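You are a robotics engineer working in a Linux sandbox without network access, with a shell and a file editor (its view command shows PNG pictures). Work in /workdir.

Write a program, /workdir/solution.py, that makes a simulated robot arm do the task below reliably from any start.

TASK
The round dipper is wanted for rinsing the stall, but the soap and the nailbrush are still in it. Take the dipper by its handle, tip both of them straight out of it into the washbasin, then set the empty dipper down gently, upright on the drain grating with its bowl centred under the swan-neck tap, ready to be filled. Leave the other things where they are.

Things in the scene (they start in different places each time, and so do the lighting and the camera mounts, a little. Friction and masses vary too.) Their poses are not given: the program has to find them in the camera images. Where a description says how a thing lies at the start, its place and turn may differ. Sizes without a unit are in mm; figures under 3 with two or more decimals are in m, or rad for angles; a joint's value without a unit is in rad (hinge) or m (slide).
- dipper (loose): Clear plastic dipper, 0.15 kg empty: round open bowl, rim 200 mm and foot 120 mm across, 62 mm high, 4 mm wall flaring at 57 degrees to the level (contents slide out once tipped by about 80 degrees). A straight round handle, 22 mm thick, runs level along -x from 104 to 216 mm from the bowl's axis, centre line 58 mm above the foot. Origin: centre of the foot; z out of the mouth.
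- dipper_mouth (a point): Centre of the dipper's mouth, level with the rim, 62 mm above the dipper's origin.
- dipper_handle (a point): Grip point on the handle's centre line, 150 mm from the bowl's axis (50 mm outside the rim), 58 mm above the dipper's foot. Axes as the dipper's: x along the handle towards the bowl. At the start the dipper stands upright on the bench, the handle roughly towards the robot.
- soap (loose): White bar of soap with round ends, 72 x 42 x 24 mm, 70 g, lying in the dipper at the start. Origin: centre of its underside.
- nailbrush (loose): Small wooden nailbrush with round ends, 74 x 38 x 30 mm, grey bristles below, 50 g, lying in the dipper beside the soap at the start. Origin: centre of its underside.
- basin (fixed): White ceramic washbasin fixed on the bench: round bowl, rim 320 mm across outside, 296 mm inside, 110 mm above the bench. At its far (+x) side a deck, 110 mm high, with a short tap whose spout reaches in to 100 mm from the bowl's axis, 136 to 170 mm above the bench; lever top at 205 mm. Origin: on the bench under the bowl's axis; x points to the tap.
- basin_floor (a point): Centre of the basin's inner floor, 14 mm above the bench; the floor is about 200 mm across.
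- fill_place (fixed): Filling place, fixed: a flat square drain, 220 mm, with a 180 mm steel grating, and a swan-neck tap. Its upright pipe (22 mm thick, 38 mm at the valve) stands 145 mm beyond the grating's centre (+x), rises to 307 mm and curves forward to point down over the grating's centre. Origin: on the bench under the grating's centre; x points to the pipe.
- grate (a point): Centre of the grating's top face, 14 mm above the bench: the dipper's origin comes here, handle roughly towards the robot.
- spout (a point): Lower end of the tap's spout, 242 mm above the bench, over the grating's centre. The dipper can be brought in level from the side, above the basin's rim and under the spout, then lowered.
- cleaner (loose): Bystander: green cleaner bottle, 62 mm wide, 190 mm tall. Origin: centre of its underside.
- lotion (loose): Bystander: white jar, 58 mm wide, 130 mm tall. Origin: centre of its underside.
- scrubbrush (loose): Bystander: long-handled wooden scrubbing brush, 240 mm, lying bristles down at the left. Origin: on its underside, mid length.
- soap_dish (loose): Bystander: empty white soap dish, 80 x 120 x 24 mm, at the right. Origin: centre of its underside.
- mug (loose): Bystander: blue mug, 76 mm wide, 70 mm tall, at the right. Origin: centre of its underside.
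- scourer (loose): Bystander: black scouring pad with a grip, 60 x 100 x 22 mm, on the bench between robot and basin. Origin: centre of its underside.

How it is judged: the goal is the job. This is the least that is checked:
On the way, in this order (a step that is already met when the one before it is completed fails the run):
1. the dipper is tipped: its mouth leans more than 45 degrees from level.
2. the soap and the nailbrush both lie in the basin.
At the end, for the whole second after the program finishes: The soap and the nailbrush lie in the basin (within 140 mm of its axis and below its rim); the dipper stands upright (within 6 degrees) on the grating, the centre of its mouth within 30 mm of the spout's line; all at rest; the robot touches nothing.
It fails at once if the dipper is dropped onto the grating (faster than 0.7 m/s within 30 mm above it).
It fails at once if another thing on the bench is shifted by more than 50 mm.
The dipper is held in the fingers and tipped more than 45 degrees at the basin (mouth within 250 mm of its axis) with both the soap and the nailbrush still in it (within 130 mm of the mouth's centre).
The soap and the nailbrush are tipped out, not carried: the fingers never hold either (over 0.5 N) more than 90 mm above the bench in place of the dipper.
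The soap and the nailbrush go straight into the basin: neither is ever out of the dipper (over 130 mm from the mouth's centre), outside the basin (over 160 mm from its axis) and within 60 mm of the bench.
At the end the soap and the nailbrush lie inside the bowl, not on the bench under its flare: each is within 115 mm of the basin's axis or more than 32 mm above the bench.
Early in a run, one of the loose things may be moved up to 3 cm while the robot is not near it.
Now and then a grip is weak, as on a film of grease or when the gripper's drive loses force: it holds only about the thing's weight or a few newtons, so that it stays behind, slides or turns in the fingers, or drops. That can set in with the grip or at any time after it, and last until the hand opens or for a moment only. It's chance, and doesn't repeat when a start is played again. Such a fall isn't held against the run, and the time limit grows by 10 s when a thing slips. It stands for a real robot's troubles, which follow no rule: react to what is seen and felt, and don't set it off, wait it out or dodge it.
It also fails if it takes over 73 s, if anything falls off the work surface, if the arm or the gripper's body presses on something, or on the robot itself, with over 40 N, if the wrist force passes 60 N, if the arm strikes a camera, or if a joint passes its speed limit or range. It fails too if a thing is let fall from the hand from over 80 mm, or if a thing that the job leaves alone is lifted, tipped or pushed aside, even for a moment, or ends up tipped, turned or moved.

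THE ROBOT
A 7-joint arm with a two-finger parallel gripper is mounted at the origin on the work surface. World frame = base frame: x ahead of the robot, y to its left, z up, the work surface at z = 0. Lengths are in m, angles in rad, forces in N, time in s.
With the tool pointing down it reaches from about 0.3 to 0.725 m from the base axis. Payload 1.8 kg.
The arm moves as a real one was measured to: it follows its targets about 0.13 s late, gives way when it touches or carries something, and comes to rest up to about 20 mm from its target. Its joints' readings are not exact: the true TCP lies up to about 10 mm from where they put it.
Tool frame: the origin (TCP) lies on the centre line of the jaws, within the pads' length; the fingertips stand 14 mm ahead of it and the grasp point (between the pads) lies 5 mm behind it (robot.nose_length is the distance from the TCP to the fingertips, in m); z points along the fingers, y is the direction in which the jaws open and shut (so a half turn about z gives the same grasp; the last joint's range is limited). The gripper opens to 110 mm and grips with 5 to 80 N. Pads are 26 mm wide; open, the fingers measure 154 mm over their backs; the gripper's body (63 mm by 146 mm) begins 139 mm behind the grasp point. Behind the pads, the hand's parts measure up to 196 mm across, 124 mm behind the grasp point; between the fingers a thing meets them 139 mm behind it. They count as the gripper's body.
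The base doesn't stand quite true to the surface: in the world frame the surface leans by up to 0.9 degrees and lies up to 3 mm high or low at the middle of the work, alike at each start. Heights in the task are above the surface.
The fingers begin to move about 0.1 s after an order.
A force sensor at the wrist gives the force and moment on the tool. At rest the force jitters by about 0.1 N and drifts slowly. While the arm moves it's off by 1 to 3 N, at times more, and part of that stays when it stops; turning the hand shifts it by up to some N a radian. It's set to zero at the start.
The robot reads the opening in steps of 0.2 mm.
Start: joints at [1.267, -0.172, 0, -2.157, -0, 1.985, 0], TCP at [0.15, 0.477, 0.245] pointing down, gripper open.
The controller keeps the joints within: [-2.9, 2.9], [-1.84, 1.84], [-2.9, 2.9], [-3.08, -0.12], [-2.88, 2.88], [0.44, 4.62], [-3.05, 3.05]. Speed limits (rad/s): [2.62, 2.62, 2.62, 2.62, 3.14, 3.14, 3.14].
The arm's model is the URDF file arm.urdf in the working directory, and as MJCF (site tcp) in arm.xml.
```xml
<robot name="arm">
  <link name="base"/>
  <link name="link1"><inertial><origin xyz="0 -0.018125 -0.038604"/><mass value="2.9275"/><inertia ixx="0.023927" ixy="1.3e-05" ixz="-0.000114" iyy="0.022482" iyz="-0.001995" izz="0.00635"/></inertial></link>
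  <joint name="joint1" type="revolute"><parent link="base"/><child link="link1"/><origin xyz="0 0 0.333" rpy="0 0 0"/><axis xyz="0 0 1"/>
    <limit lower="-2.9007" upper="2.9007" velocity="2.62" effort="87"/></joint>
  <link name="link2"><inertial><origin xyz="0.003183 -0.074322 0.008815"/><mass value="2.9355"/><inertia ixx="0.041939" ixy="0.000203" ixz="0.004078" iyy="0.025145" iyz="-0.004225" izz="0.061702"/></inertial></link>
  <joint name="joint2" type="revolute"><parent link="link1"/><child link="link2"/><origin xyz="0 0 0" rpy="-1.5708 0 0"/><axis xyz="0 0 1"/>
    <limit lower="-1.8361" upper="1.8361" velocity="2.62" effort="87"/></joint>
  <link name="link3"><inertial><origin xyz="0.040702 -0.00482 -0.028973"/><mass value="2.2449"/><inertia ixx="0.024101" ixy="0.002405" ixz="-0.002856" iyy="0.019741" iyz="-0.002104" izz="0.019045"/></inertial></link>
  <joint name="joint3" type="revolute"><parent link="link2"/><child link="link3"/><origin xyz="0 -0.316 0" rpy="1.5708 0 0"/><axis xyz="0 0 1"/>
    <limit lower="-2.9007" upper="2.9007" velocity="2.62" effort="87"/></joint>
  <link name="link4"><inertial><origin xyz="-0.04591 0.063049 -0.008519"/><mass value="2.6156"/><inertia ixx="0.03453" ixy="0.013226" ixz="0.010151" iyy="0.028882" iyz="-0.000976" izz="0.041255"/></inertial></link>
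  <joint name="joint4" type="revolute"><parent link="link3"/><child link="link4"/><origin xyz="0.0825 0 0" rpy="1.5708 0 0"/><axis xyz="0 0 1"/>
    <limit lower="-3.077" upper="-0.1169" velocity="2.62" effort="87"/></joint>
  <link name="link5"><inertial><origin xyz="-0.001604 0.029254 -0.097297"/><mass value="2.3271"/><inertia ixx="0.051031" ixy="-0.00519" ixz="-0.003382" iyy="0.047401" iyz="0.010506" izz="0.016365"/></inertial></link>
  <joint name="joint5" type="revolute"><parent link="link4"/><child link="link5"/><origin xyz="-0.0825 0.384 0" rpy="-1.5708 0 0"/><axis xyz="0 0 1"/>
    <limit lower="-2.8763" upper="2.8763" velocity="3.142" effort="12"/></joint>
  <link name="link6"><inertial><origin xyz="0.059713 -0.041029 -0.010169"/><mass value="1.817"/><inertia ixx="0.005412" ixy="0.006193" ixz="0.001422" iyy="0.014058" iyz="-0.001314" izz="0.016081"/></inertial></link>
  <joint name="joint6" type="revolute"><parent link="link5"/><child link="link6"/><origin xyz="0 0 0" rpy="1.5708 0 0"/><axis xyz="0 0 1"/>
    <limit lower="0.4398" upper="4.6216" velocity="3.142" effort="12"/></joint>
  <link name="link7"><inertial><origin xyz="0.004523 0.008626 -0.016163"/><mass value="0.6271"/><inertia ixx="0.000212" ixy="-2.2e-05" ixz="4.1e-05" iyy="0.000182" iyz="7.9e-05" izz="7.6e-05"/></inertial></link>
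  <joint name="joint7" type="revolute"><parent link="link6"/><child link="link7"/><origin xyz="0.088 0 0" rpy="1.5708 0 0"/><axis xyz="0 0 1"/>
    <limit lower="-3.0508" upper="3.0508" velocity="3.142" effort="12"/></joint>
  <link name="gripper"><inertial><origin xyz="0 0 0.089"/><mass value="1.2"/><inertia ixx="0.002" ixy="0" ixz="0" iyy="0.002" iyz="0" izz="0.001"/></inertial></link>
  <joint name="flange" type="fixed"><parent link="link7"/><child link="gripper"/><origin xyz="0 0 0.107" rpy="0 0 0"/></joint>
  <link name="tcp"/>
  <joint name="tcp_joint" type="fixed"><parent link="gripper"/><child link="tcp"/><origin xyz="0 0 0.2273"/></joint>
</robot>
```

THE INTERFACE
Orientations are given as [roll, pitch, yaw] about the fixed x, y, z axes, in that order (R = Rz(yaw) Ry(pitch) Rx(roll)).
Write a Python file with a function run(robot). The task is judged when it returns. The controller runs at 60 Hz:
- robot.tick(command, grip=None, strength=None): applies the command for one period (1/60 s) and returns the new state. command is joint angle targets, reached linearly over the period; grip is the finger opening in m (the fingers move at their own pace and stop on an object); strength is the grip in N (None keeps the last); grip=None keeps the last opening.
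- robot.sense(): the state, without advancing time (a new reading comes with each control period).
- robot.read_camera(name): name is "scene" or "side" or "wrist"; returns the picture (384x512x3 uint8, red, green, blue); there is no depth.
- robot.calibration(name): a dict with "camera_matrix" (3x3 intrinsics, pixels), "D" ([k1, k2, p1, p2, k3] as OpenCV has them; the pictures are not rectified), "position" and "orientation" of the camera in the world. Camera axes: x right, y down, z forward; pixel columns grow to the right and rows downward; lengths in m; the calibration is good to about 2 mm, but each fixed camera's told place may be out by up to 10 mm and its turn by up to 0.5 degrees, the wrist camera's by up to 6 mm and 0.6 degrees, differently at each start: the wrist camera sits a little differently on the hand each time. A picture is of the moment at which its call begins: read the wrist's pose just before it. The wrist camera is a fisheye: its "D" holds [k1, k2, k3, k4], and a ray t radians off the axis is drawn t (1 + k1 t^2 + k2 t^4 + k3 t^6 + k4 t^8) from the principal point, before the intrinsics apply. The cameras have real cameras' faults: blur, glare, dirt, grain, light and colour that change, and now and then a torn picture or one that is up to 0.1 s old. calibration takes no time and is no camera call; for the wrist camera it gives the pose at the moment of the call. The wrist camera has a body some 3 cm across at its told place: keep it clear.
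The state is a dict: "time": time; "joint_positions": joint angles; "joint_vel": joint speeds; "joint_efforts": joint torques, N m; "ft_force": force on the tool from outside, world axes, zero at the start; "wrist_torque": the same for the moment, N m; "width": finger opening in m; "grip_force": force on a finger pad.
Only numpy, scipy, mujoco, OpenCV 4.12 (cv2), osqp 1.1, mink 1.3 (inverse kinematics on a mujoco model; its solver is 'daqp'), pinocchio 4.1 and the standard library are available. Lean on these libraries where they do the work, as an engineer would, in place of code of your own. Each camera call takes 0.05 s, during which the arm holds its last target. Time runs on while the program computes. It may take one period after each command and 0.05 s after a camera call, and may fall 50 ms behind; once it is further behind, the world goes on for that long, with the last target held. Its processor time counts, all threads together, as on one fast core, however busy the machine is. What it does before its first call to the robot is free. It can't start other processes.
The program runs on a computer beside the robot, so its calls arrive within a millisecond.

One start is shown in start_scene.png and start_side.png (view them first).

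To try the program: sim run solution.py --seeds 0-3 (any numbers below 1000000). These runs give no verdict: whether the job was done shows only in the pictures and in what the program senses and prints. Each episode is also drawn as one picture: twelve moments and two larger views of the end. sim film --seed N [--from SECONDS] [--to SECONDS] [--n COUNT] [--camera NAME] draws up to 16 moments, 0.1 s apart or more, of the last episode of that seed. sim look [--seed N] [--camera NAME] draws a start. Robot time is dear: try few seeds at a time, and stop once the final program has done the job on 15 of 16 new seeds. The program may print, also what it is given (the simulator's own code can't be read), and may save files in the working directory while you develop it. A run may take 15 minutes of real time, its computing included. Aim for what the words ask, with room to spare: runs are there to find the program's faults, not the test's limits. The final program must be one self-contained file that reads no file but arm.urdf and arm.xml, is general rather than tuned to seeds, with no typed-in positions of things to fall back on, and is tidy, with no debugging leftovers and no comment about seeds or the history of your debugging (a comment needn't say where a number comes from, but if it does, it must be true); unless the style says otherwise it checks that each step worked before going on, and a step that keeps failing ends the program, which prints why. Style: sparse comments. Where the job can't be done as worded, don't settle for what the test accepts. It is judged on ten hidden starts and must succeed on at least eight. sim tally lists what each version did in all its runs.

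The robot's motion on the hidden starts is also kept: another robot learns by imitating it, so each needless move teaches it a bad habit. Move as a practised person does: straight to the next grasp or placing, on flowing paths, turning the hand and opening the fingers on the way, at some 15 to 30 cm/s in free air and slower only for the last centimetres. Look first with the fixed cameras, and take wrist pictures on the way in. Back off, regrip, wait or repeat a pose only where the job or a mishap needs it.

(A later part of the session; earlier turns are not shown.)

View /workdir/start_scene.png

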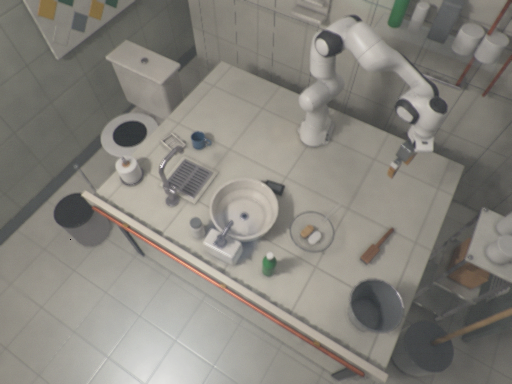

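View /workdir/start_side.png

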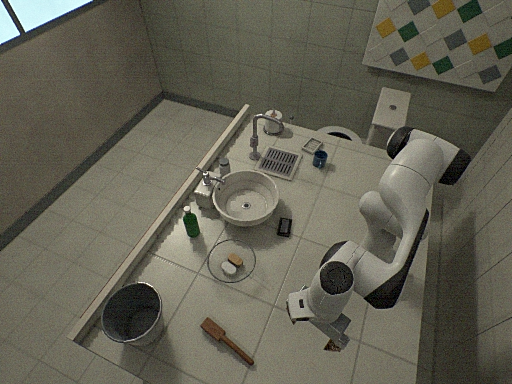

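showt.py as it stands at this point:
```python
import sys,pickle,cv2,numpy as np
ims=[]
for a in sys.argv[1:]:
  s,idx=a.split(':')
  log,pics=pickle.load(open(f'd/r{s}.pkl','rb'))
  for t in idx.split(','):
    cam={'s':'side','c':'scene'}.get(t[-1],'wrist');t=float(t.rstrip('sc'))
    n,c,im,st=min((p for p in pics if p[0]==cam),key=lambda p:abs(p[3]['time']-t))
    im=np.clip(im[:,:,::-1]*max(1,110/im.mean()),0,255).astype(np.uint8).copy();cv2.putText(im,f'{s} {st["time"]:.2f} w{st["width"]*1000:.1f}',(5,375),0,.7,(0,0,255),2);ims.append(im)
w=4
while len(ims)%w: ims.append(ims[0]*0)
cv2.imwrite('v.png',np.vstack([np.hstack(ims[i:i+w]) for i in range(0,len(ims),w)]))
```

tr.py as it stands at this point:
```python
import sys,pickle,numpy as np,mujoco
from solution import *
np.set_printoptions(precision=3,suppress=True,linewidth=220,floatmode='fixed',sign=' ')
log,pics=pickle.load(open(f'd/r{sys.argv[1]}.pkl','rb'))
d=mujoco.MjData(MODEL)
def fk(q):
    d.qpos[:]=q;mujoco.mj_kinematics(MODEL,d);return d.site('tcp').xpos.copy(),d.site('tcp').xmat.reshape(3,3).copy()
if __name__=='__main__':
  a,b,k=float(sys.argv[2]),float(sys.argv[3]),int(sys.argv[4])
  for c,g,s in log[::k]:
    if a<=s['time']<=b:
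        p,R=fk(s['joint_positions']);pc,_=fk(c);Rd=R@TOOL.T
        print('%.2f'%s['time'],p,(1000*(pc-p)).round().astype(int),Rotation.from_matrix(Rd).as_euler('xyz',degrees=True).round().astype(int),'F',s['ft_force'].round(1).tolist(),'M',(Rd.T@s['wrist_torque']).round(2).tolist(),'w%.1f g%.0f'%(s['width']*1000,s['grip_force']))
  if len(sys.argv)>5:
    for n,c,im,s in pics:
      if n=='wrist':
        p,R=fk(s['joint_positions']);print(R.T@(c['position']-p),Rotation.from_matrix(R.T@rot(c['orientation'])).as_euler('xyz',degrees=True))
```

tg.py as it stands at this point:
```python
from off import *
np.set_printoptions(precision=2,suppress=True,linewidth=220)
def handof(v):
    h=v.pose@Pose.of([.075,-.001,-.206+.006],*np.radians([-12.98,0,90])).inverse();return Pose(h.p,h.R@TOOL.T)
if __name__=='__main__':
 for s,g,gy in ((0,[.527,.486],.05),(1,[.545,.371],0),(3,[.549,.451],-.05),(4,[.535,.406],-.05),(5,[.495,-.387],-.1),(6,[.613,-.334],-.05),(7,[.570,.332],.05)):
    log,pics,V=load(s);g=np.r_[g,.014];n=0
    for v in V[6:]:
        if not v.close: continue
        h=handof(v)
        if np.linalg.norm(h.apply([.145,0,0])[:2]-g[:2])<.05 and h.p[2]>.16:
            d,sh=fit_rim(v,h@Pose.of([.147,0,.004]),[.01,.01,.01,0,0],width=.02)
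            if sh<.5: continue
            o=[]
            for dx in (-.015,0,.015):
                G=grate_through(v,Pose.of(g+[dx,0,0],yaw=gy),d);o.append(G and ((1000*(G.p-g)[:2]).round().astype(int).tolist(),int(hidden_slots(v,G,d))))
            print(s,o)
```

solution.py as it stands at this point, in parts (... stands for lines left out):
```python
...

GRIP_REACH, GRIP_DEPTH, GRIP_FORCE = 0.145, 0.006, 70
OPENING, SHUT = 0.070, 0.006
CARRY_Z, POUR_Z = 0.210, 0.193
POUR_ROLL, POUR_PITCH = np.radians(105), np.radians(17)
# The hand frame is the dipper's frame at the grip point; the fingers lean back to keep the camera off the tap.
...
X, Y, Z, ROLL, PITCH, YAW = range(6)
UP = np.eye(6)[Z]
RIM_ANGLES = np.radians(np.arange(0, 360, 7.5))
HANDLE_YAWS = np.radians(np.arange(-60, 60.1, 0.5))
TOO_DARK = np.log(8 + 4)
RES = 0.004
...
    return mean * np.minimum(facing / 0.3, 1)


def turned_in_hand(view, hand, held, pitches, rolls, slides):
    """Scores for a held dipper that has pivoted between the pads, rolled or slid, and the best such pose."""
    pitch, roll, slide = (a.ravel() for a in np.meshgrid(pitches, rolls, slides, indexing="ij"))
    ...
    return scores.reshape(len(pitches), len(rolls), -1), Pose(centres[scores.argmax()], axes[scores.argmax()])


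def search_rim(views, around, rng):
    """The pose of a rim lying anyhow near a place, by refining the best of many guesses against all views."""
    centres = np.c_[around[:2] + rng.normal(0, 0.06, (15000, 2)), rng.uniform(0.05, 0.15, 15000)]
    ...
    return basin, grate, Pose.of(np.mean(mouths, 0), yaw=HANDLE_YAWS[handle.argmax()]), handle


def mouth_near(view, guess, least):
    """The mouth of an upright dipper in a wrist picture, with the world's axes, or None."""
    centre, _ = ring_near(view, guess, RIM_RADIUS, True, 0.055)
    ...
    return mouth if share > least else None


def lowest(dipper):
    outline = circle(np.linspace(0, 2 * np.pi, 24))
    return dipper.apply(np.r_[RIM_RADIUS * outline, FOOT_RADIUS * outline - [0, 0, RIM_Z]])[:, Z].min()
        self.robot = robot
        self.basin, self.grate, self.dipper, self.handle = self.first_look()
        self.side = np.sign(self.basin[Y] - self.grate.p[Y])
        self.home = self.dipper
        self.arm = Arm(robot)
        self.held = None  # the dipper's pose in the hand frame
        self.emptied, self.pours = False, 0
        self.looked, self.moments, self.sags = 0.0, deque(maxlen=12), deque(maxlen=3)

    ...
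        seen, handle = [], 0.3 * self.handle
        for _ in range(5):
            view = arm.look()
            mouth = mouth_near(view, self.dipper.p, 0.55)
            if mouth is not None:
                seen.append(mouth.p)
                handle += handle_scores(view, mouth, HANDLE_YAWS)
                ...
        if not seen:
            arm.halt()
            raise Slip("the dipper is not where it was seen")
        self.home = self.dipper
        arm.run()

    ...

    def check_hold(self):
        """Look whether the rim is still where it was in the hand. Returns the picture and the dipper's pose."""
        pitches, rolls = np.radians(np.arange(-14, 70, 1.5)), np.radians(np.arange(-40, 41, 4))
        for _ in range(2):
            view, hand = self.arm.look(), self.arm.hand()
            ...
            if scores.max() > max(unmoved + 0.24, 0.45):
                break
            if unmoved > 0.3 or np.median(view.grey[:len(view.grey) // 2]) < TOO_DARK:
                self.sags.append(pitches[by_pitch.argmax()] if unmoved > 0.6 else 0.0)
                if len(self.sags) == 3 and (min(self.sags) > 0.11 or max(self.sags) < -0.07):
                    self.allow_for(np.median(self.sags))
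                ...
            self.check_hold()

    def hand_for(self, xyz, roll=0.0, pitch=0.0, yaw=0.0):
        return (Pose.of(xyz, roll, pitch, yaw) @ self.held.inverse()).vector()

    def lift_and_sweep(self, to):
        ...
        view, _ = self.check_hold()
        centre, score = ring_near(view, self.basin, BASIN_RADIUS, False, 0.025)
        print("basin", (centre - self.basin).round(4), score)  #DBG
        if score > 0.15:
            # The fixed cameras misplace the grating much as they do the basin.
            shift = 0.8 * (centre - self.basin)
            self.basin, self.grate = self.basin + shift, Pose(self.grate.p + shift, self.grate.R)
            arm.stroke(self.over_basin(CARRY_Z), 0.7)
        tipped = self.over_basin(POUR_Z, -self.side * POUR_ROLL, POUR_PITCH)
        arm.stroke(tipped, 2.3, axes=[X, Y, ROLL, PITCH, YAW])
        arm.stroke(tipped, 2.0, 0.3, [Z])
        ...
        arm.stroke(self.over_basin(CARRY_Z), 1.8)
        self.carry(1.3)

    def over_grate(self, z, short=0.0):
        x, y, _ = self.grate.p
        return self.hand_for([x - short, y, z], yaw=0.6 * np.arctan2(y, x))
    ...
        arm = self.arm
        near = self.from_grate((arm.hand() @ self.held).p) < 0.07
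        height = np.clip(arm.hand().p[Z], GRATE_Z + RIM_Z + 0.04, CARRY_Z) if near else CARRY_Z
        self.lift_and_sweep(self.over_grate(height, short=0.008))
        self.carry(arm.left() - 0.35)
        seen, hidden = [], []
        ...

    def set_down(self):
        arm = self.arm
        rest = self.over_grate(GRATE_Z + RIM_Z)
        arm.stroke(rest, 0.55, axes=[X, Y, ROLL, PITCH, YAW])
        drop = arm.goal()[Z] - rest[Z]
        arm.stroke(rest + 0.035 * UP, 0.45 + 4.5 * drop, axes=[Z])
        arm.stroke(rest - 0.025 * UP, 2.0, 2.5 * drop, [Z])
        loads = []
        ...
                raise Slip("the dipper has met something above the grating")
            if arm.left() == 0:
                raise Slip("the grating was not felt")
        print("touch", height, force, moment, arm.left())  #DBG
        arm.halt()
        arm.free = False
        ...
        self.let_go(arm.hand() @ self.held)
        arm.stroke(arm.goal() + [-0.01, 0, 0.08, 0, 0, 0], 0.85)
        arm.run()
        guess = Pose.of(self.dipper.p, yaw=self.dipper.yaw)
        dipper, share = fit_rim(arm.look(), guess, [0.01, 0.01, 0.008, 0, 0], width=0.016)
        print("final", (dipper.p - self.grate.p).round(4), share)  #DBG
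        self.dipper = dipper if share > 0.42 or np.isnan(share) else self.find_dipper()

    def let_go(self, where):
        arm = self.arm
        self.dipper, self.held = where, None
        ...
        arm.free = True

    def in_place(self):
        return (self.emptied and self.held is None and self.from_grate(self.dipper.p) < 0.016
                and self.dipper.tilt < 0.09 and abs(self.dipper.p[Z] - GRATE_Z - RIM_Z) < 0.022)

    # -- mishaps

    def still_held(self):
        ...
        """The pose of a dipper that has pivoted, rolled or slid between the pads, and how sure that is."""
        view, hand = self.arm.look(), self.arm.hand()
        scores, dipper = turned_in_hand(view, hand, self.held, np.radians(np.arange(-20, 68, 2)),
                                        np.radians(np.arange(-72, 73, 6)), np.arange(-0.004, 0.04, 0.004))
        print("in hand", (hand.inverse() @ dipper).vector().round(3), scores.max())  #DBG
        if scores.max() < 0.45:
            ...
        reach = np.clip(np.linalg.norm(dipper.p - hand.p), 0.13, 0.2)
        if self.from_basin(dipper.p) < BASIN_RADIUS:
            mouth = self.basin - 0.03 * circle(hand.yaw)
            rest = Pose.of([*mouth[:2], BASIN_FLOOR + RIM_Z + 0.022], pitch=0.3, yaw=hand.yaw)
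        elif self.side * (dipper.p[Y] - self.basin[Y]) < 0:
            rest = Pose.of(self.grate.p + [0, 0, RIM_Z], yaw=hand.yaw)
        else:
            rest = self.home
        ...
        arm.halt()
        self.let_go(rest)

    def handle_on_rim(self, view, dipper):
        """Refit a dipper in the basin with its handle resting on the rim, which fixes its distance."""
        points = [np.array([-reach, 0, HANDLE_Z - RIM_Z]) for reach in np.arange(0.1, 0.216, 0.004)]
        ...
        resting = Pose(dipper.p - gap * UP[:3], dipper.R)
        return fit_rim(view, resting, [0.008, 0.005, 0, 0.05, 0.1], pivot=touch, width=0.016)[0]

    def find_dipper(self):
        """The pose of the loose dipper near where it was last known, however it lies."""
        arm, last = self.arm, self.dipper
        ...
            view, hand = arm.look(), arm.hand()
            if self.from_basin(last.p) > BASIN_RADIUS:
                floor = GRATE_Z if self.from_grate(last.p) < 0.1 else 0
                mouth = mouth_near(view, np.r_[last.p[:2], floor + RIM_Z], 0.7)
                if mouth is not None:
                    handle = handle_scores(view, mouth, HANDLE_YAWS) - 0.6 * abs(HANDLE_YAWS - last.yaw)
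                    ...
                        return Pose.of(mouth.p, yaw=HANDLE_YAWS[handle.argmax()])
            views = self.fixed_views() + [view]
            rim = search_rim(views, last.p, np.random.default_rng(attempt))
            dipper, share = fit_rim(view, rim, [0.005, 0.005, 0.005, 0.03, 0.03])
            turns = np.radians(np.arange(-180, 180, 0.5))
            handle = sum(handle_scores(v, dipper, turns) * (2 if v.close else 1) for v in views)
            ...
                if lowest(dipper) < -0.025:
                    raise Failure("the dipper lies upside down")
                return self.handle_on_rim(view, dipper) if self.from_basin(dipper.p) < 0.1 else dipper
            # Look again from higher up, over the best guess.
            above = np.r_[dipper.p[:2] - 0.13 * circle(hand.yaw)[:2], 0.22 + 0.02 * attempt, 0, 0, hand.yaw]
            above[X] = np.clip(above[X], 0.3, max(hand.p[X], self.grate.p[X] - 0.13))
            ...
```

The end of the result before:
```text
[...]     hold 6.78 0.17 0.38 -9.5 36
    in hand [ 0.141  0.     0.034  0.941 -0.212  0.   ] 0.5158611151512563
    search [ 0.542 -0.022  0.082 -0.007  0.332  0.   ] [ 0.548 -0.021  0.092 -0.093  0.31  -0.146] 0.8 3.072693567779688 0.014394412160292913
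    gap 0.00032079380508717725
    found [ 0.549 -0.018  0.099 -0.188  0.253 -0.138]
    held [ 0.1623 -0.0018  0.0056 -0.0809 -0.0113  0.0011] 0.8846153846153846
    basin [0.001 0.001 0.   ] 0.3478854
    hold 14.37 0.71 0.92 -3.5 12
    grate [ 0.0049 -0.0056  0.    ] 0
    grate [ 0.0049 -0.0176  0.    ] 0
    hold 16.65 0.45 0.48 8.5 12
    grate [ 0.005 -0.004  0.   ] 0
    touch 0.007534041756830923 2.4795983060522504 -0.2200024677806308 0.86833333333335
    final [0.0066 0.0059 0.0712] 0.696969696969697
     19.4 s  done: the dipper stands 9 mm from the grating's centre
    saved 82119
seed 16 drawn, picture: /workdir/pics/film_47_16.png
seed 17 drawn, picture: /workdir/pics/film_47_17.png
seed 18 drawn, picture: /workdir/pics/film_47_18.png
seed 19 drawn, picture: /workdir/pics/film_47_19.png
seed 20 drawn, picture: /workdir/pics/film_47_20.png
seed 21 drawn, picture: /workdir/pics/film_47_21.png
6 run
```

```bash
cd /workdir; python showt.py 16:10.47,14,14.2s,14.2c,17.8,18.2s,21.6,24,26.8,29.5 20:3.4,5.88,7.58,13.3 19:14.1,15.4;  python tr.py 16 13.5 25 15
```

View /workdir/v.png

```text
13.60 [ 0.456  0.039  0.143] [ 0 -2  3] [  0  17   9] F [-1.4, 0.5, 0.6] M [-0.02, -0.45, -0.05] w32.5 g0
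14.73 [ 0.456  0.039  0.143] [-1 -2 13] [  0  17   9] F [-1.8, 0.9, 0.4] M [0.05, -0.45, -0.05] w59.9 g0
14.98 [ 0.457  0.039  0.160] [-2 -3 30] [  0  17   9] F [-2.0, 0.7, 0.0] M [0.09, -0.43, -0.03] w59.9 g0
15.23 [ 0.459  0.039  0.182] [-20   7   0] [  0  17   9] F [-1.0, -0.5, 1.5] M [-0.05, -0.41, -0.06] w59.9 g0
15.48 [ 0.461  0.059  0.175] [-20  16   3] [-7  7 11] F [-0.1, -0.5, 1.3] M [0.32, -0.11, -0.01] w59.9 g0
15.73 [ 0.457  0.080  0.177] [ 17 -13   4] [-14  -5  11] F [-3.9, 2.5, -0.5] M [0.85, 0.63, 0.01] w59.9 g0
15.98 [ 0.463  0.071  0.169] [  8   1 -23] [-15  -5  10] F [-1.3, -0.2, 0.9] M [0.54, 0.48, -0.02] w59.9 g0
16.23 [ 0.468  0.075  0.135] [  3   1 -15] [-15  -5  11] F [-1.4, 0.4, -0.3] M [0.68, 0.44, 0.01] w59.9 g0
16.48 [ 0.466  0.078  0.114] [ 2  0  9] [-15  -5  11] F [-1.7, 0.8, -0.8] M [0.68, 0.52, 0.01] w59.9 g0
16.73 [ 0.467  0.078  0.116] [-2  0 10] [-15  -5  11] F [-1.4, 0.4, -0.2] M [0.63, 0.44, 0.01] w45.8 g0
16.98 [ 0.468  0.079  0.118] [-2 -1  8] [-15  -5  11] F [-1.6, 0.6, 0.0] M [0.64, 0.46, 0.0] w0.5 g0
17.23 [ 0.468  0.079  0.118] [-2 -1  8] [-15  -5  11] F [-1.4, 0.5, -0.0] M [0.64, 0.47, 0.01] w0.5 g0
17.48 [ 0.468  0.079  0.118] [-2 -1  8] [-15  -5  11] F [-1.6, 0.6, -0.1] M [0.64, 0.47, -0.01] w5.3 g0
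18.61 [ 0.468  0.079  0.118] [-6 -1 17] [-15  -5  11] F [-1.3, 0.5, -0.4] M [0.66, 0.48, 0.02] w59.9 g0
18.86 [ 0.465  0.078  0.147] [-10   3  56] [-15  -6  11] F [-2.5, 0.5, -1.5] M [0.74, 0.55, 0.0] w59.9 g0
19.11 [ 0.465  0.075  0.205] [  8   1 -16] [-15  -7  11] F [-2.7, 0.2, 3.0] M [0.49, 0.42, -0.02] w59.9 g0
19.36 [ 0.459  0.068  0.197] [ 23  -2 -11] [-12   3  12] F [-2.9, 1.8, 0.7] M [0.63, 0.24, -0.0] w59.9 g0
19.61 [ 0.467  0.052  0.190] [-18   7   5] [-8 16 14] F [0.9, -0.3, 0.4] M [0.18, -0.55, -0.03] w59.9 g0
19.86 [ 0.460  0.054  0.172] [ -4   1 -16] [-8 16 15] F [-1.7, 0.9, 0.3] M [0.4, -0.43, -0.01] w59.9 g0
20.11 [ 0.456  0.056  0.148] [  3  -1 -12] [-8 16 14] F [-2.1, -0.0, 5.4] M [-0.15, 0.05, -0.1] w59.9 g2
20.36 [ 0.458  0.056  0.145] [ 3 -2 -8] [-8 15 14] F [-2.4, 0.5, 8.2] M [-0.19, 0.38, -0.14] w59.9 g4
20.61 [ 0.458  0.053  0.145] [  2   0 -15] [-8 15 14] F [-1.8, 0.4, 6.7] M [-0.03, 0.05, -0.09] w40.2 g3
20.86 [ 0.457  0.053  0.133] [ 3  0 -4] [-7 16 14] F [-1.2, 0.8, -0.1] M [0.36, -0.38, -0.02] w0.5 g0
21.11 [ 0.457  0.053  0.128] [ 4  0  2] [-7 16 14] F [-1.7, 0.7, 0.8] M [0.34, -0.39, -0.03] w0.5 g0
21.36 [ 0.457  0.053  0.128] [ 4  0  2] [-7 16 14] F [-1.8, 0.7, 0.4] M [0.35, -0.4, -0.02] w9.5 g0
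22.55 [ 0.457  0.053  0.128] [  3   0  13] [-7 16 14] F [-2.0, 0.8, 0.5] M [0.41, -0.41, -0.0] w59.9 g0
22.80 [ 0.463  0.052  0.154] [-3  2 45] [-8 16 14] F [-1.3, 1.2, 0.4] M [0.4, -0.43, -0.01] w59.9 g0
23.05 [ 0.465  0.049  0.196] [ -8 -10  -7] [-8 15 14] F [-2.1, 1.1, 2.0] M [0.43, -0.29, -0.03] w59.9 g0
23.30 [ 0.465  0.025  0.188] [ -1 -20   6] [-7 16 18] F [-1.9, -0.2, 0.7] M [0.36, -0.39, -0.02] w59.9 g0
23.55 [ 0.469  0.002  0.188] [ 1  7 -7] [-6 15 22] F [-1.6, -0.5, 0.7] M [0.16, -0.32, -0.03] w59.9 g0
23.80 [ 0.469  0.007  0.171] [  1  -1 -23] [-6 15 23] F [-1.9, 0.5, 1.4] M [0.23, -0.33, -0.03] w59.9 g0
24.05 [ 0.468  0.009  0.138] [ 4 -5 -3] [-6 15 23] F [-1.5, 0.6, -0.3] M [0.25, -0.36, -0.02] w59.9 g0
24.30 [ 0.468  0.009  0.132] [ 2 -7  9] [-6 15 23] F [-1.4, 0.6, 0.8] M [0.26, -0.35, -0.01] w59.9 g0
24.55 [ 0.469  0.007  0.132] [ 2 -7  8] [-6 15 22] F [-1.3, 0.8, 0.4] M [0.34, -0.4, 0.04] w18.1 g70
24.85 [ 0.470  0.003  0.135] [ -9 -13  27] [-5 14 22] F [-0.9, 2.4, -2.0] M [0.47, -0.41, 0.09] w18.1 g70
```

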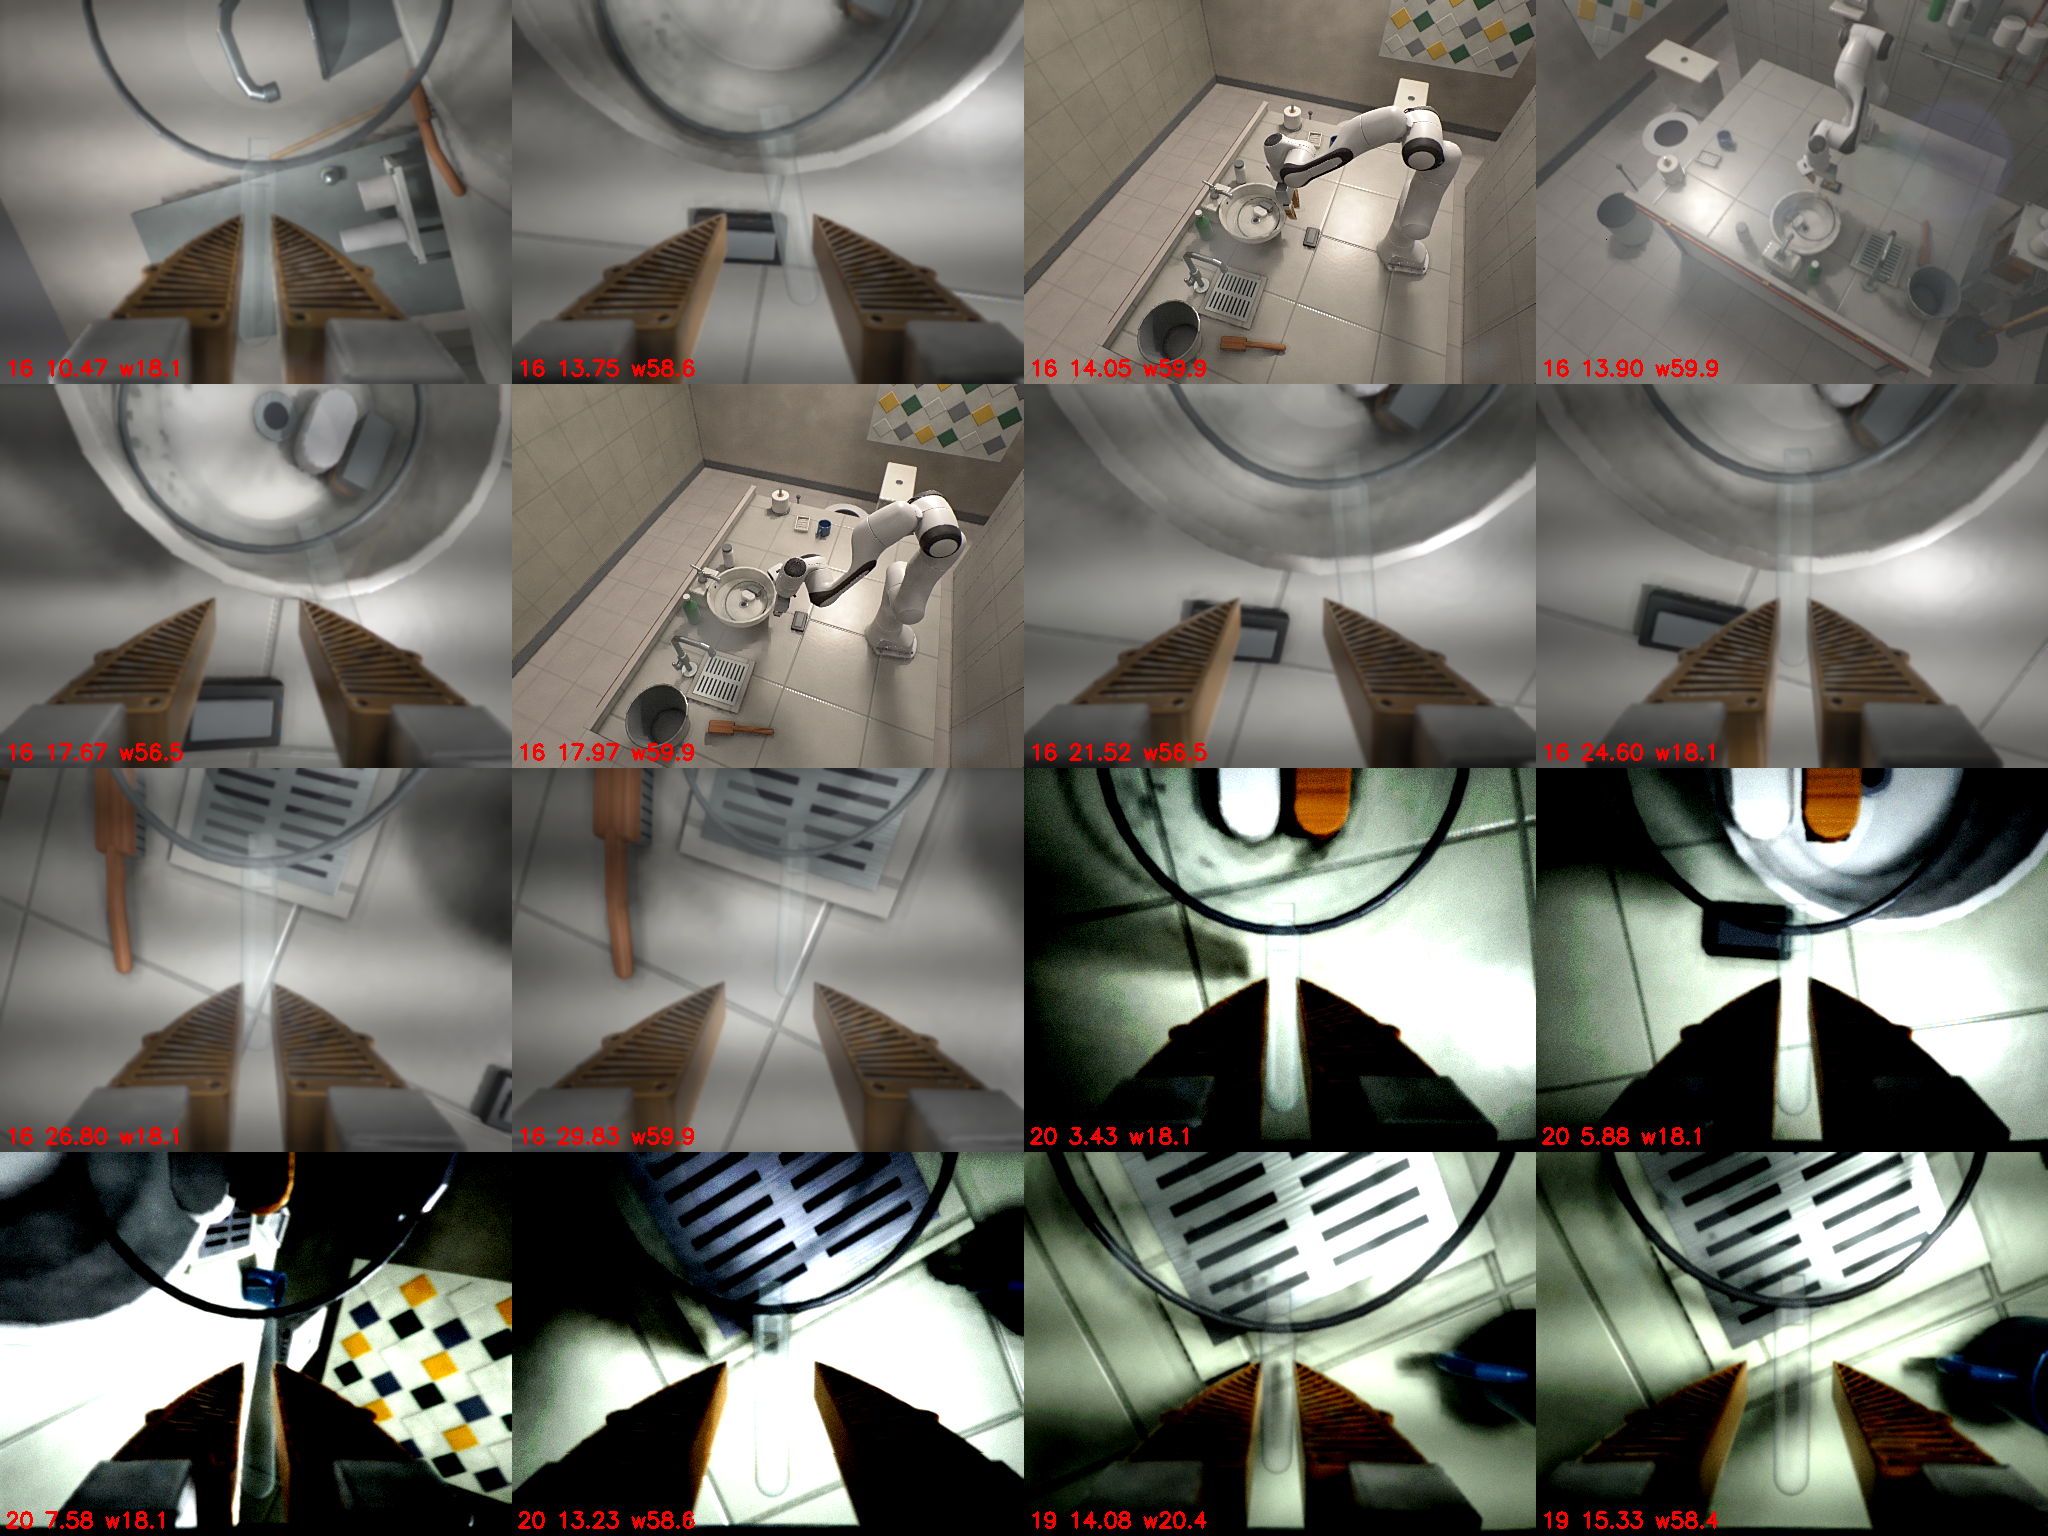

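```bash
cd /workdir; python - <<'E'
s=open('solution.py').read()
def rep(a,b,new):
    global s
    i=s.index(a);j=s.index(b,i) if b else len(s);s=s[:i]+new+s[j:]
rep("def turned_in_hand","def search_rim",'''def turned_in_hand(view, hand, held, pitches, rolls, shifts):
    """Scores for a held dipper that has pivoted between the pads, rolled or shifted, and the best such pose."""
    pitch, roll, k = (a.ravel() for a in np.meshgrid(pitches, rolls, range(len(shifts)), indexing="ij"))
    pivots = Rotation.from_euler("y", pitch[:, None]).as_matrix()
    centres = hand.apply(np.einsum("nij,nj->ni", pivots, held.p + shifts[k]))
    axes = hand.R @ pivots @ held.R @ Rotation.from_euler("x", roll[:, None]).as_matrix()
    scores = rim_scores(view, centres, axes, np.where(RIM_SIDES, 1.0, 0.15))
    return scores.reshape(len(pitches), len(rolls), -1), Pose(centres[scores.argmax()], axes[scores.argmax()])


''')
s=s.replace("HANDLE_YAWS = np","# Next to the handle the rim hardly shifts in the wrist picture, whatever the held dipper does.\nRIM_SIDES = np.cos(RIM_ANGLES) > -0.75\nHANDLE_YAWS = np")
rep("def mouth_near","def lowest",'''def mouth_near(view, guess, reach, least):
    """The mouth of an upright dipper in a wrist picture, with the world's axes, or None."""
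    steps = np.arange(-reach, reach + 0.001, 0.004)
    centres = guess + np.stack(np.meshgrid(steps, steps, [-0.01, 0, 0.01]), -1).reshape(-1, 3)
    scores = rim_scores(view, centres, np.tile(np.eye(3), (len(centres), 1, 1)))
    best = Pose.of(centres[scores.argmax()])
    mouth, share = fit_rim(view, best, [0.004, 0.004, 0.008, 0, 0], width=0.006)
    print("   mouth %.2f %.2f" % (scores.max(), share), (mouth.p - best.p).round(3))  #DBG
    return None if scores.max() < least else mouth if share > 0.6 else best


def lying_dipper(views, rim, yaw, basin):
    """Complete a rim's pose with its handle, which was last at the given yaw. Also returns how sure that is."""
    turns = np.radians(np.arange(-90, 90, 0.5))
    roll, pitch, _ = (Pose.of(rim.p, yaw=yaw).inverse() @ rim).vector()[3:]
    inside = np.linalg.norm((rim.p - basin)[:2]) < 0.1

    def on_rim(yaw):
        """Where a handle lying at this yaw rests on the basin's rim."""
        off, back = (rim.p - basin) * [1, 1, 0], -circle(yaw)
        along = np.sqrt((off @ back) ** 2 + BASIN_RADIUS ** 2 - off @ off) - off @ back
        return basin + off + along * back + [0, 0, HANDLE_RADIUS]

    def pitch_to(point):
        return np.arctan2(point[Z] + RIM_Z - HANDLE_Z - rim.p[Z], np.linalg.norm((point - rim.p)[:2]))

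    # One picture tells the rim's tilt poorly; in the basin, the handle lying across the basin's rim tells it well.
    frames = [Pose.of(rim.p, 0, (pitch_to(on_rim(yaw)) if inside else pitch) + k, yaw) for k in (-0.08, 0, 0.08, 0.16)]
    scores = np.array([sum(handle_scores(v, f, turns) * (2 if v.close else 1) for v in views) for f in frames])
    k, i = peak(scores - 0.4 * abs(turns))
    _, _, _, _, pitch, yaw = (frames[k] @ Pose.of([0, 0, 0], yaw=turns[i])).vector()
    if inside:
        pitch = max(pitch, pitch_to(on_rim(yaw)))
    guess = Pose.of(rim.p, roll, pitch, yaw)
    dipper, share = fit_rim(views[-1], guess, [0.008, 0.005, 0.001, 0.1, 0.1], pivot=(-0.13, 0, 0), width=0.016)
    print("lying", rim.vector().round(3), guess.vector().round(3), dipper.vector().round(3), k, scores[k, i], share)  #DBG
    return dipper, share > 0.55 and scores[k, i] > 0.6


''')
rep("    def handle_on_rim","    def find_dipper","")
rep("                mouth = mouth_near(view, np.r_[last","                if mouth is not None","                mouth = mouth_near(view, np.r_[last.p[:2], self.bench + floor + RIM_Z], 0.06, 0.6)\n")
rep("            dipper, share = fit_rim(view, rim, [0.005","            # Look again",'''            dipper, sure = lying_dipper(views, rim, last.yaw, self.basin + self.bench * UP[:3])
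            if sure:
                if lowest(dipper) < -0.03:
                    raise Failure("the dipper lies upside down")
                return dipper
''')
s=s.replace("mouth_near(view, self.dipper.p, 0.55)","mouth_near(view, self.dipper.p, 0.024 if len(seen) > 1 else 0.052, 0.55)")
rep("        pitches, rolls = np.radians(np.arange(-14","                self.sags.append",'''        pitches, rolls = np.radians(np.arange(-14, 70, 1.5)), np.radians(np.arange(-42, 43, 6))
        for _ in range(2):
            view, hand = self.arm.look(), self.arm.hand()
            self.looked = self.arm.clock
            # Rolled onto its side, the dipper bends the fingers by a few millimetres.
            sways = -hand.R[Z, Y] * np.array([[0, 0.001, 0], [0, 0.0045, 0]])
            scores, _ = turned_in_hand(view, hand, self.held, pitches, rolls, sways)
            by_pitch = scores[:, abs(rolls) < 0.16].max((1, 2)) * (abs(pitches - 0.03) < 0.17)
            unmoved, best = by_pitch.max(), scores.max()
            grey, seen = view.sample((hand @ self.held).apply(circle(RIM_ANGLES[None, RIM_SIDES], RIM_RADIUS - 0.008)))
            lit = np.sum(seen & (grey > TOO_DARK + 0.3)) / max(seen.sum(), 8)
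            if unmoved < 0.45 or best > unmoved + 0.12: print("hold %.2f %.2f %.2f" % (self.arm.state["time"], unmoved, best), peak(scores)[0] * 1.5 - 14, peak(scores)[1] * 6 - 42, lit)  #DBG
            if best > max(unmoved + 0.28, 0.6):
                break
            if best < max(unmoved + 0.22, 0.4) and unmoved >= 0.24 * lit - 0.02:
''')
s=s.replace("np.radians(np.arange(-72, 73, 6)), np.arange(-0.004, 0.04, 0.004))","np.radians(np.arange(-72, 73, 6)), np.outer(np.arange(-1, 10), [0.004, 0, 0]))")
s=s.replace("        self.home = self.dipper\n        self.arm = Arm","        self.home, self.bench = self.dipper, 0.0  # where the dipper stood, and the bench's height seen there\n        self.arm = Arm")
s=s.replace("        self.home = self.dipper\n        arm.run()","        self.home, self.bench = self.dipper, 0.8 * (self.dipper.p[Z] - RIM_Z)\n        arm.run()")
s=s.replace("        return (Pose.of(xyz, roll, pitch, yaw) @ self.held.inverse()).vector()","        \"\"\"The hand's pose that gives the dipper's mouth this pose above the bench.\"\"\"\n        return (Pose.of(xyz, roll, pitch, yaw) @ self.held.inverse()).vector() + self.bench * UP")
s=s.replace("rest = self.over_grate(GRATE_Z + RIM_Z)","rest = self.over_grate(GRATE_Z + RIM_Z, short=0.003)").replace("short=0.008","short=0.01").replace("def over_grate(self, z, short=0.0)","def over_grate(self, z, short)")
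rep("        arm.stroke(rest + 0.035","        print(\"touch\"",'''        arm.stroke(rest + 0.028 * UP, 0.45 + 4.5 * drop, axes=[Z])
        arm.stroke(rest - 0.018 * UP, 1.75, 2.5 * drop, [Z])
        loads = []
        while arm.left() > 0:
            height = arm.hand().p[Z] - rest[Z]
            self.carry_step(height > 0.03)
            loads.append(arm.load())
            force, moment = np.mean(loads[-3:], 0) - np.median(loads[:45], 0)
            if height < 0.025 and (moment < -0.22 or force > 4):
                break
            if force > 9:
                raise Slip("the dipper has met something above the grating")
''')
rep("        guess = Pose.of(self.dipper.p, yaw","    def let_go",'''        mouth = mouth_near(arm.look(), np.r_[self.dipper.p[:2], self.bench + GRATE_Z + RIM_Z], 0.024, 0.35)
        self.dipper = self.find_dipper() if mouth is None else Pose.of(mouth.p, yaw=self.dipper.yaw)
        print("final", (self.dipper.p - self.grate.p).round(4))  #DBG

''')
rep("        return (self.emptied and self.held is None","    # -- mishaps",'''        upright = abs(self.dipper.p[Z] - self.bench - GRATE_Z - RIM_Z) < 0.02
        return self.emptied and self.held is None and upright and self.from_grate(self.dipper.p) < 0.019

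''')
s=s.replace("BASIN_FLOOR + RIM_Z + 0.022]","self.bench + BASIN_FLOOR + RIM_Z + 0.018]").replace("self.grate.p + [0, 0, RIM_Z], yaw","self.grate.p + [0, 0, self.bench + RIM_Z], yaw")
s=s.replace('''        if score > 0.15:
''','''        if score > 0.15 and not self.basin_refined:
''').replace("            arm.stroke(self.over_basin(CARRY_Z), 0.7)\n","            self.basin_refined = True\n            arm.stroke(self.over_basin(CARRY_Z), 0.7)\n").replace("self.emptied, self.pours = False, 0","self.basin_refined, self.emptied, self.pours = False, False, 0")
s=s.replace("CARRY_Z, POUR_Z = 0.210, 0.193","CARRY_Z, POUR_Z = 0.210, 0.190")
open('solution.py','w').write(s)
E
cat > tl.py <<'E'
from tg import *
import time
np.set_printoptions(precision=3)
B={10:[.557,.077],11:[.517,-.109],15:[.579,0],16:[.645,.066],18:[.573,-.05],21:[.579,-.022]}
for s,b in B.items():
    log,pics,V=load(s)
    for i in range(7,len(pics)-6):
        if pics[i][0]=='wrist' and pics[i+1][0]=='scene':
            h=handof(V[i]);b3=np.r_[b[:2],.116]
            if np.linalg.norm(h.p[:2]-b)>.25: continue
            views=[V[i+2],V[i+5],V[i]];t=time.time()
            rim=search_rim(views,b3-.03*circle(h.yaw),np.random.default_rng(0));print(s,round(pics[i][3]['time'],1),end=' ')
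            d,ok=lying_dipper(views,rim,h.yaw,b3)
            im=V[i].rgb[:,:,::-1].copy();im=np.clip(im*max(1,110/im.mean()),0,255).astype(np.uint8)
            pts=d.apply(np.r_[circle(RIM_ANGLES,.0995),np.c_[-np.arange(.11,.22,.01),np.zeros(11),np.zeros(11)-.004]])[None]
            for u,v in zip(*[a[0] for a in V[i].project(pts)]): cv2.circle(im,(int(u),int(v)),2,(0,255,0) if ok else (0,0,255),-1)
            globals().setdefault('ims',[]).append(im)
while len(ims)%4: ims.append(ims[0]*0)
cv2.imwrite('v.png',np.vstack([np.hstack(ims[i:i+4]) for i in range(0,len(ims),4)]))
for s,c in ((1,[.526,-.472,.062]),(3,[.625,-.28,.062]),(12,[.66,-.23,.062]),(20,[.53,.38,.062])):
    log,pics,V=load(s)
    for i in (6,7,8): t=time.time();m=mouth_near(V[i],np.array(c),.052,.55);print(m and m.p,round(time.time()-t,3))
for s,c in ((3,[.549,.451,.08]),(7,[.57,.332,.08]),(12,[.55,.35,.08]),(16,[.58,.435,.08])):
    log,pics,V=load(s);m=mouth_near(V[-1],np.array(c),.024,.35);print(s,m and m.p)
E
python tl.py
```

View /workdir/v.png

```text
10 9.4 lying [ 0.518  0.067  0.083 -0.125  0.357  0.   ] [ 0.518  0.067  0.083 -0.125  0.398  0.12 ] [ 0.52   0.064  0.088 -0.037  0.36   0.123] 0 1.425035186111927 0.6363636363636364
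10 16.9 lying [ 0.526  0.065  0.105 -0.096  0.184  0.   ] [ 0.526  0.065  0.105 -0.096  0.207  0.145] [ 0.527  0.065  0.115 -0.061  0.137  0.151] 1 1.6520388275384903 0.9333333333333333
10 22.1 lying [ 0.529  0.105  0.093 -0.42   0.132 -0.   ] [ 0.529  0.105  0.093 -0.42   0.361  0.4  ] [ 0.519  0.106  0.109 -0.498  0.274  0.445] 2 1.6228232383728027 0.34615384615384615
10 23.7 lying [ 0.532  0.103  0.096 -0.258  0.102  0.   ] [ 0.532  0.103  0.096 -0.258  0.414  0.412] [ 0.526  0.1    0.097 -0.206  0.423  0.409] 3 1.6181144565343857 0.4878048780487805
11 12.3 lying [ 0.49  -0.106  0.115  0.088  0.087  0.   ] [ 0.49  -0.106  0.115  0.088  0.128 -0.169] [ 0.489 -0.102  0.109 -0.015  0.175 -0.168] 1 2.4957129303365946 0.8
15 10.0 lying [ 0.554 -0.009  0.09   0.151  0.198  0.   ] [ 0.554 -0.009  0.09   0.151  0.303 -0.187] [ 0.553 -0.01   0.093  0.121  0.28  -0.19 ] 1 2.711918391287327 0.6956521739130435
16 13.8 lying [ 0.596  0.107  0.107 -0.557 -0.308  0.   ] [ 0.596  0.107  0.107 -0.557  0.281  0.541] [ 0.603  0.1    0.118 -0.572  0.253  0.559] 2 1.2431265711784363 0.6774193548387096
16 17.7 lying [ 0.612  0.091  0.097 -0.277  0.084 -0.   ] [ 0.612  0.091  0.097 -0.277  0.265  0.23 ] [ 0.608  0.092  0.097 -0.299  0.261  0.232] 0 1.1389831453561783 0.7631578947368421
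16 21.5 lying [ 0.639  0.076  0.105 -0.256  0.029  0.   ] [ 0.639  0.076  0.105 -0.256  0.327  0.353] [ 0.636  0.073  0.104 -0.345  0.349  0.346] 3 1.3194865584373474 0.7058823529411765
18 7.5 lying [ 0.538 -0.024  0.078  0.093  0.23   0.   ] [ 0.538 -0.024  0.078  0.093  0.432 -0.036] [ 0.542 -0.029  0.101  0.058  0.252 -0.05 ] 0 2.2490221597254276 0.9428571428571428
21 8.8 lying [ 0.532 -0.032  0.07  -0.025  0.217  0.   ] [ 0.532 -0.032  0.07  -0.025  0.513 -0.242] [ 0.542 -0.022  0.079 -0.314  0.419 -0.224] 0 2.275373876094818 0.6052631578947368
   mouth 1.00 0.96 [-0.    -0.001  0.001]
[ 0.526 -0.473  0.073] 0.016
   mouth 1.00 1.00 [-0.    -0.     0.008]
[ 0.526 -0.472  0.07 ] 0.014
   mouth 1.00 1.00 [-0.     0.    -0.002]
[ 0.526 -0.472  0.07 ] 0.014
   mouth 1.00 1.00 [ 0.  0. -0.]
[ 0.625 -0.28   0.072] 0.014
   mouth 1.00 1.00 [ 0.     0.    -0.001]
[ 0.625 -0.28   0.071] 0.015
   mouth 1.00 1.00 [-0.     0.    -0.001]
[ 0.625 -0.28   0.071] 0.014
   mouth 0.99 1.00 [0.    0.002 0.002]
[ 0.644 -0.256  0.074] 0.015
   mouth 1.00 1.00 [ 0.    -0.002  0.002]
[ 0.644 -0.256  0.074] 0.015
   mouth 0.99 1.00 [0.    0.002 0.001]
[ 0.644 -0.256  0.073] 0.015
   mouth 1.00 0.98 [0.    0.001 0.005]
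[0.55  0.357 0.067] 0.014
   mouth 1.00 0.98 [0.    0.001 0.005]
[0.55  0.357 0.067] 0.014
   mouth 1.00 1.00 [0.    0.001 0.004]
[0.55  0.357 0.066] 0.015
   mouth 0.88 0.81 [0.001 0.    0.   ]
3 [0.538 0.459 0.08 ]
   mouth 0.94 0.81 [ 0.001 -0.001  0.001]
7 [0.575 0.335 0.081]
   mouth 0.82 0.86 [ 0.001 -0.002  0.01 ]
12 [0.555 0.356 0.08 ]
   mouth 0.92 0.94 [ 0.001 -0.     0.003]
16 [0.577 0.439 0.083]
```

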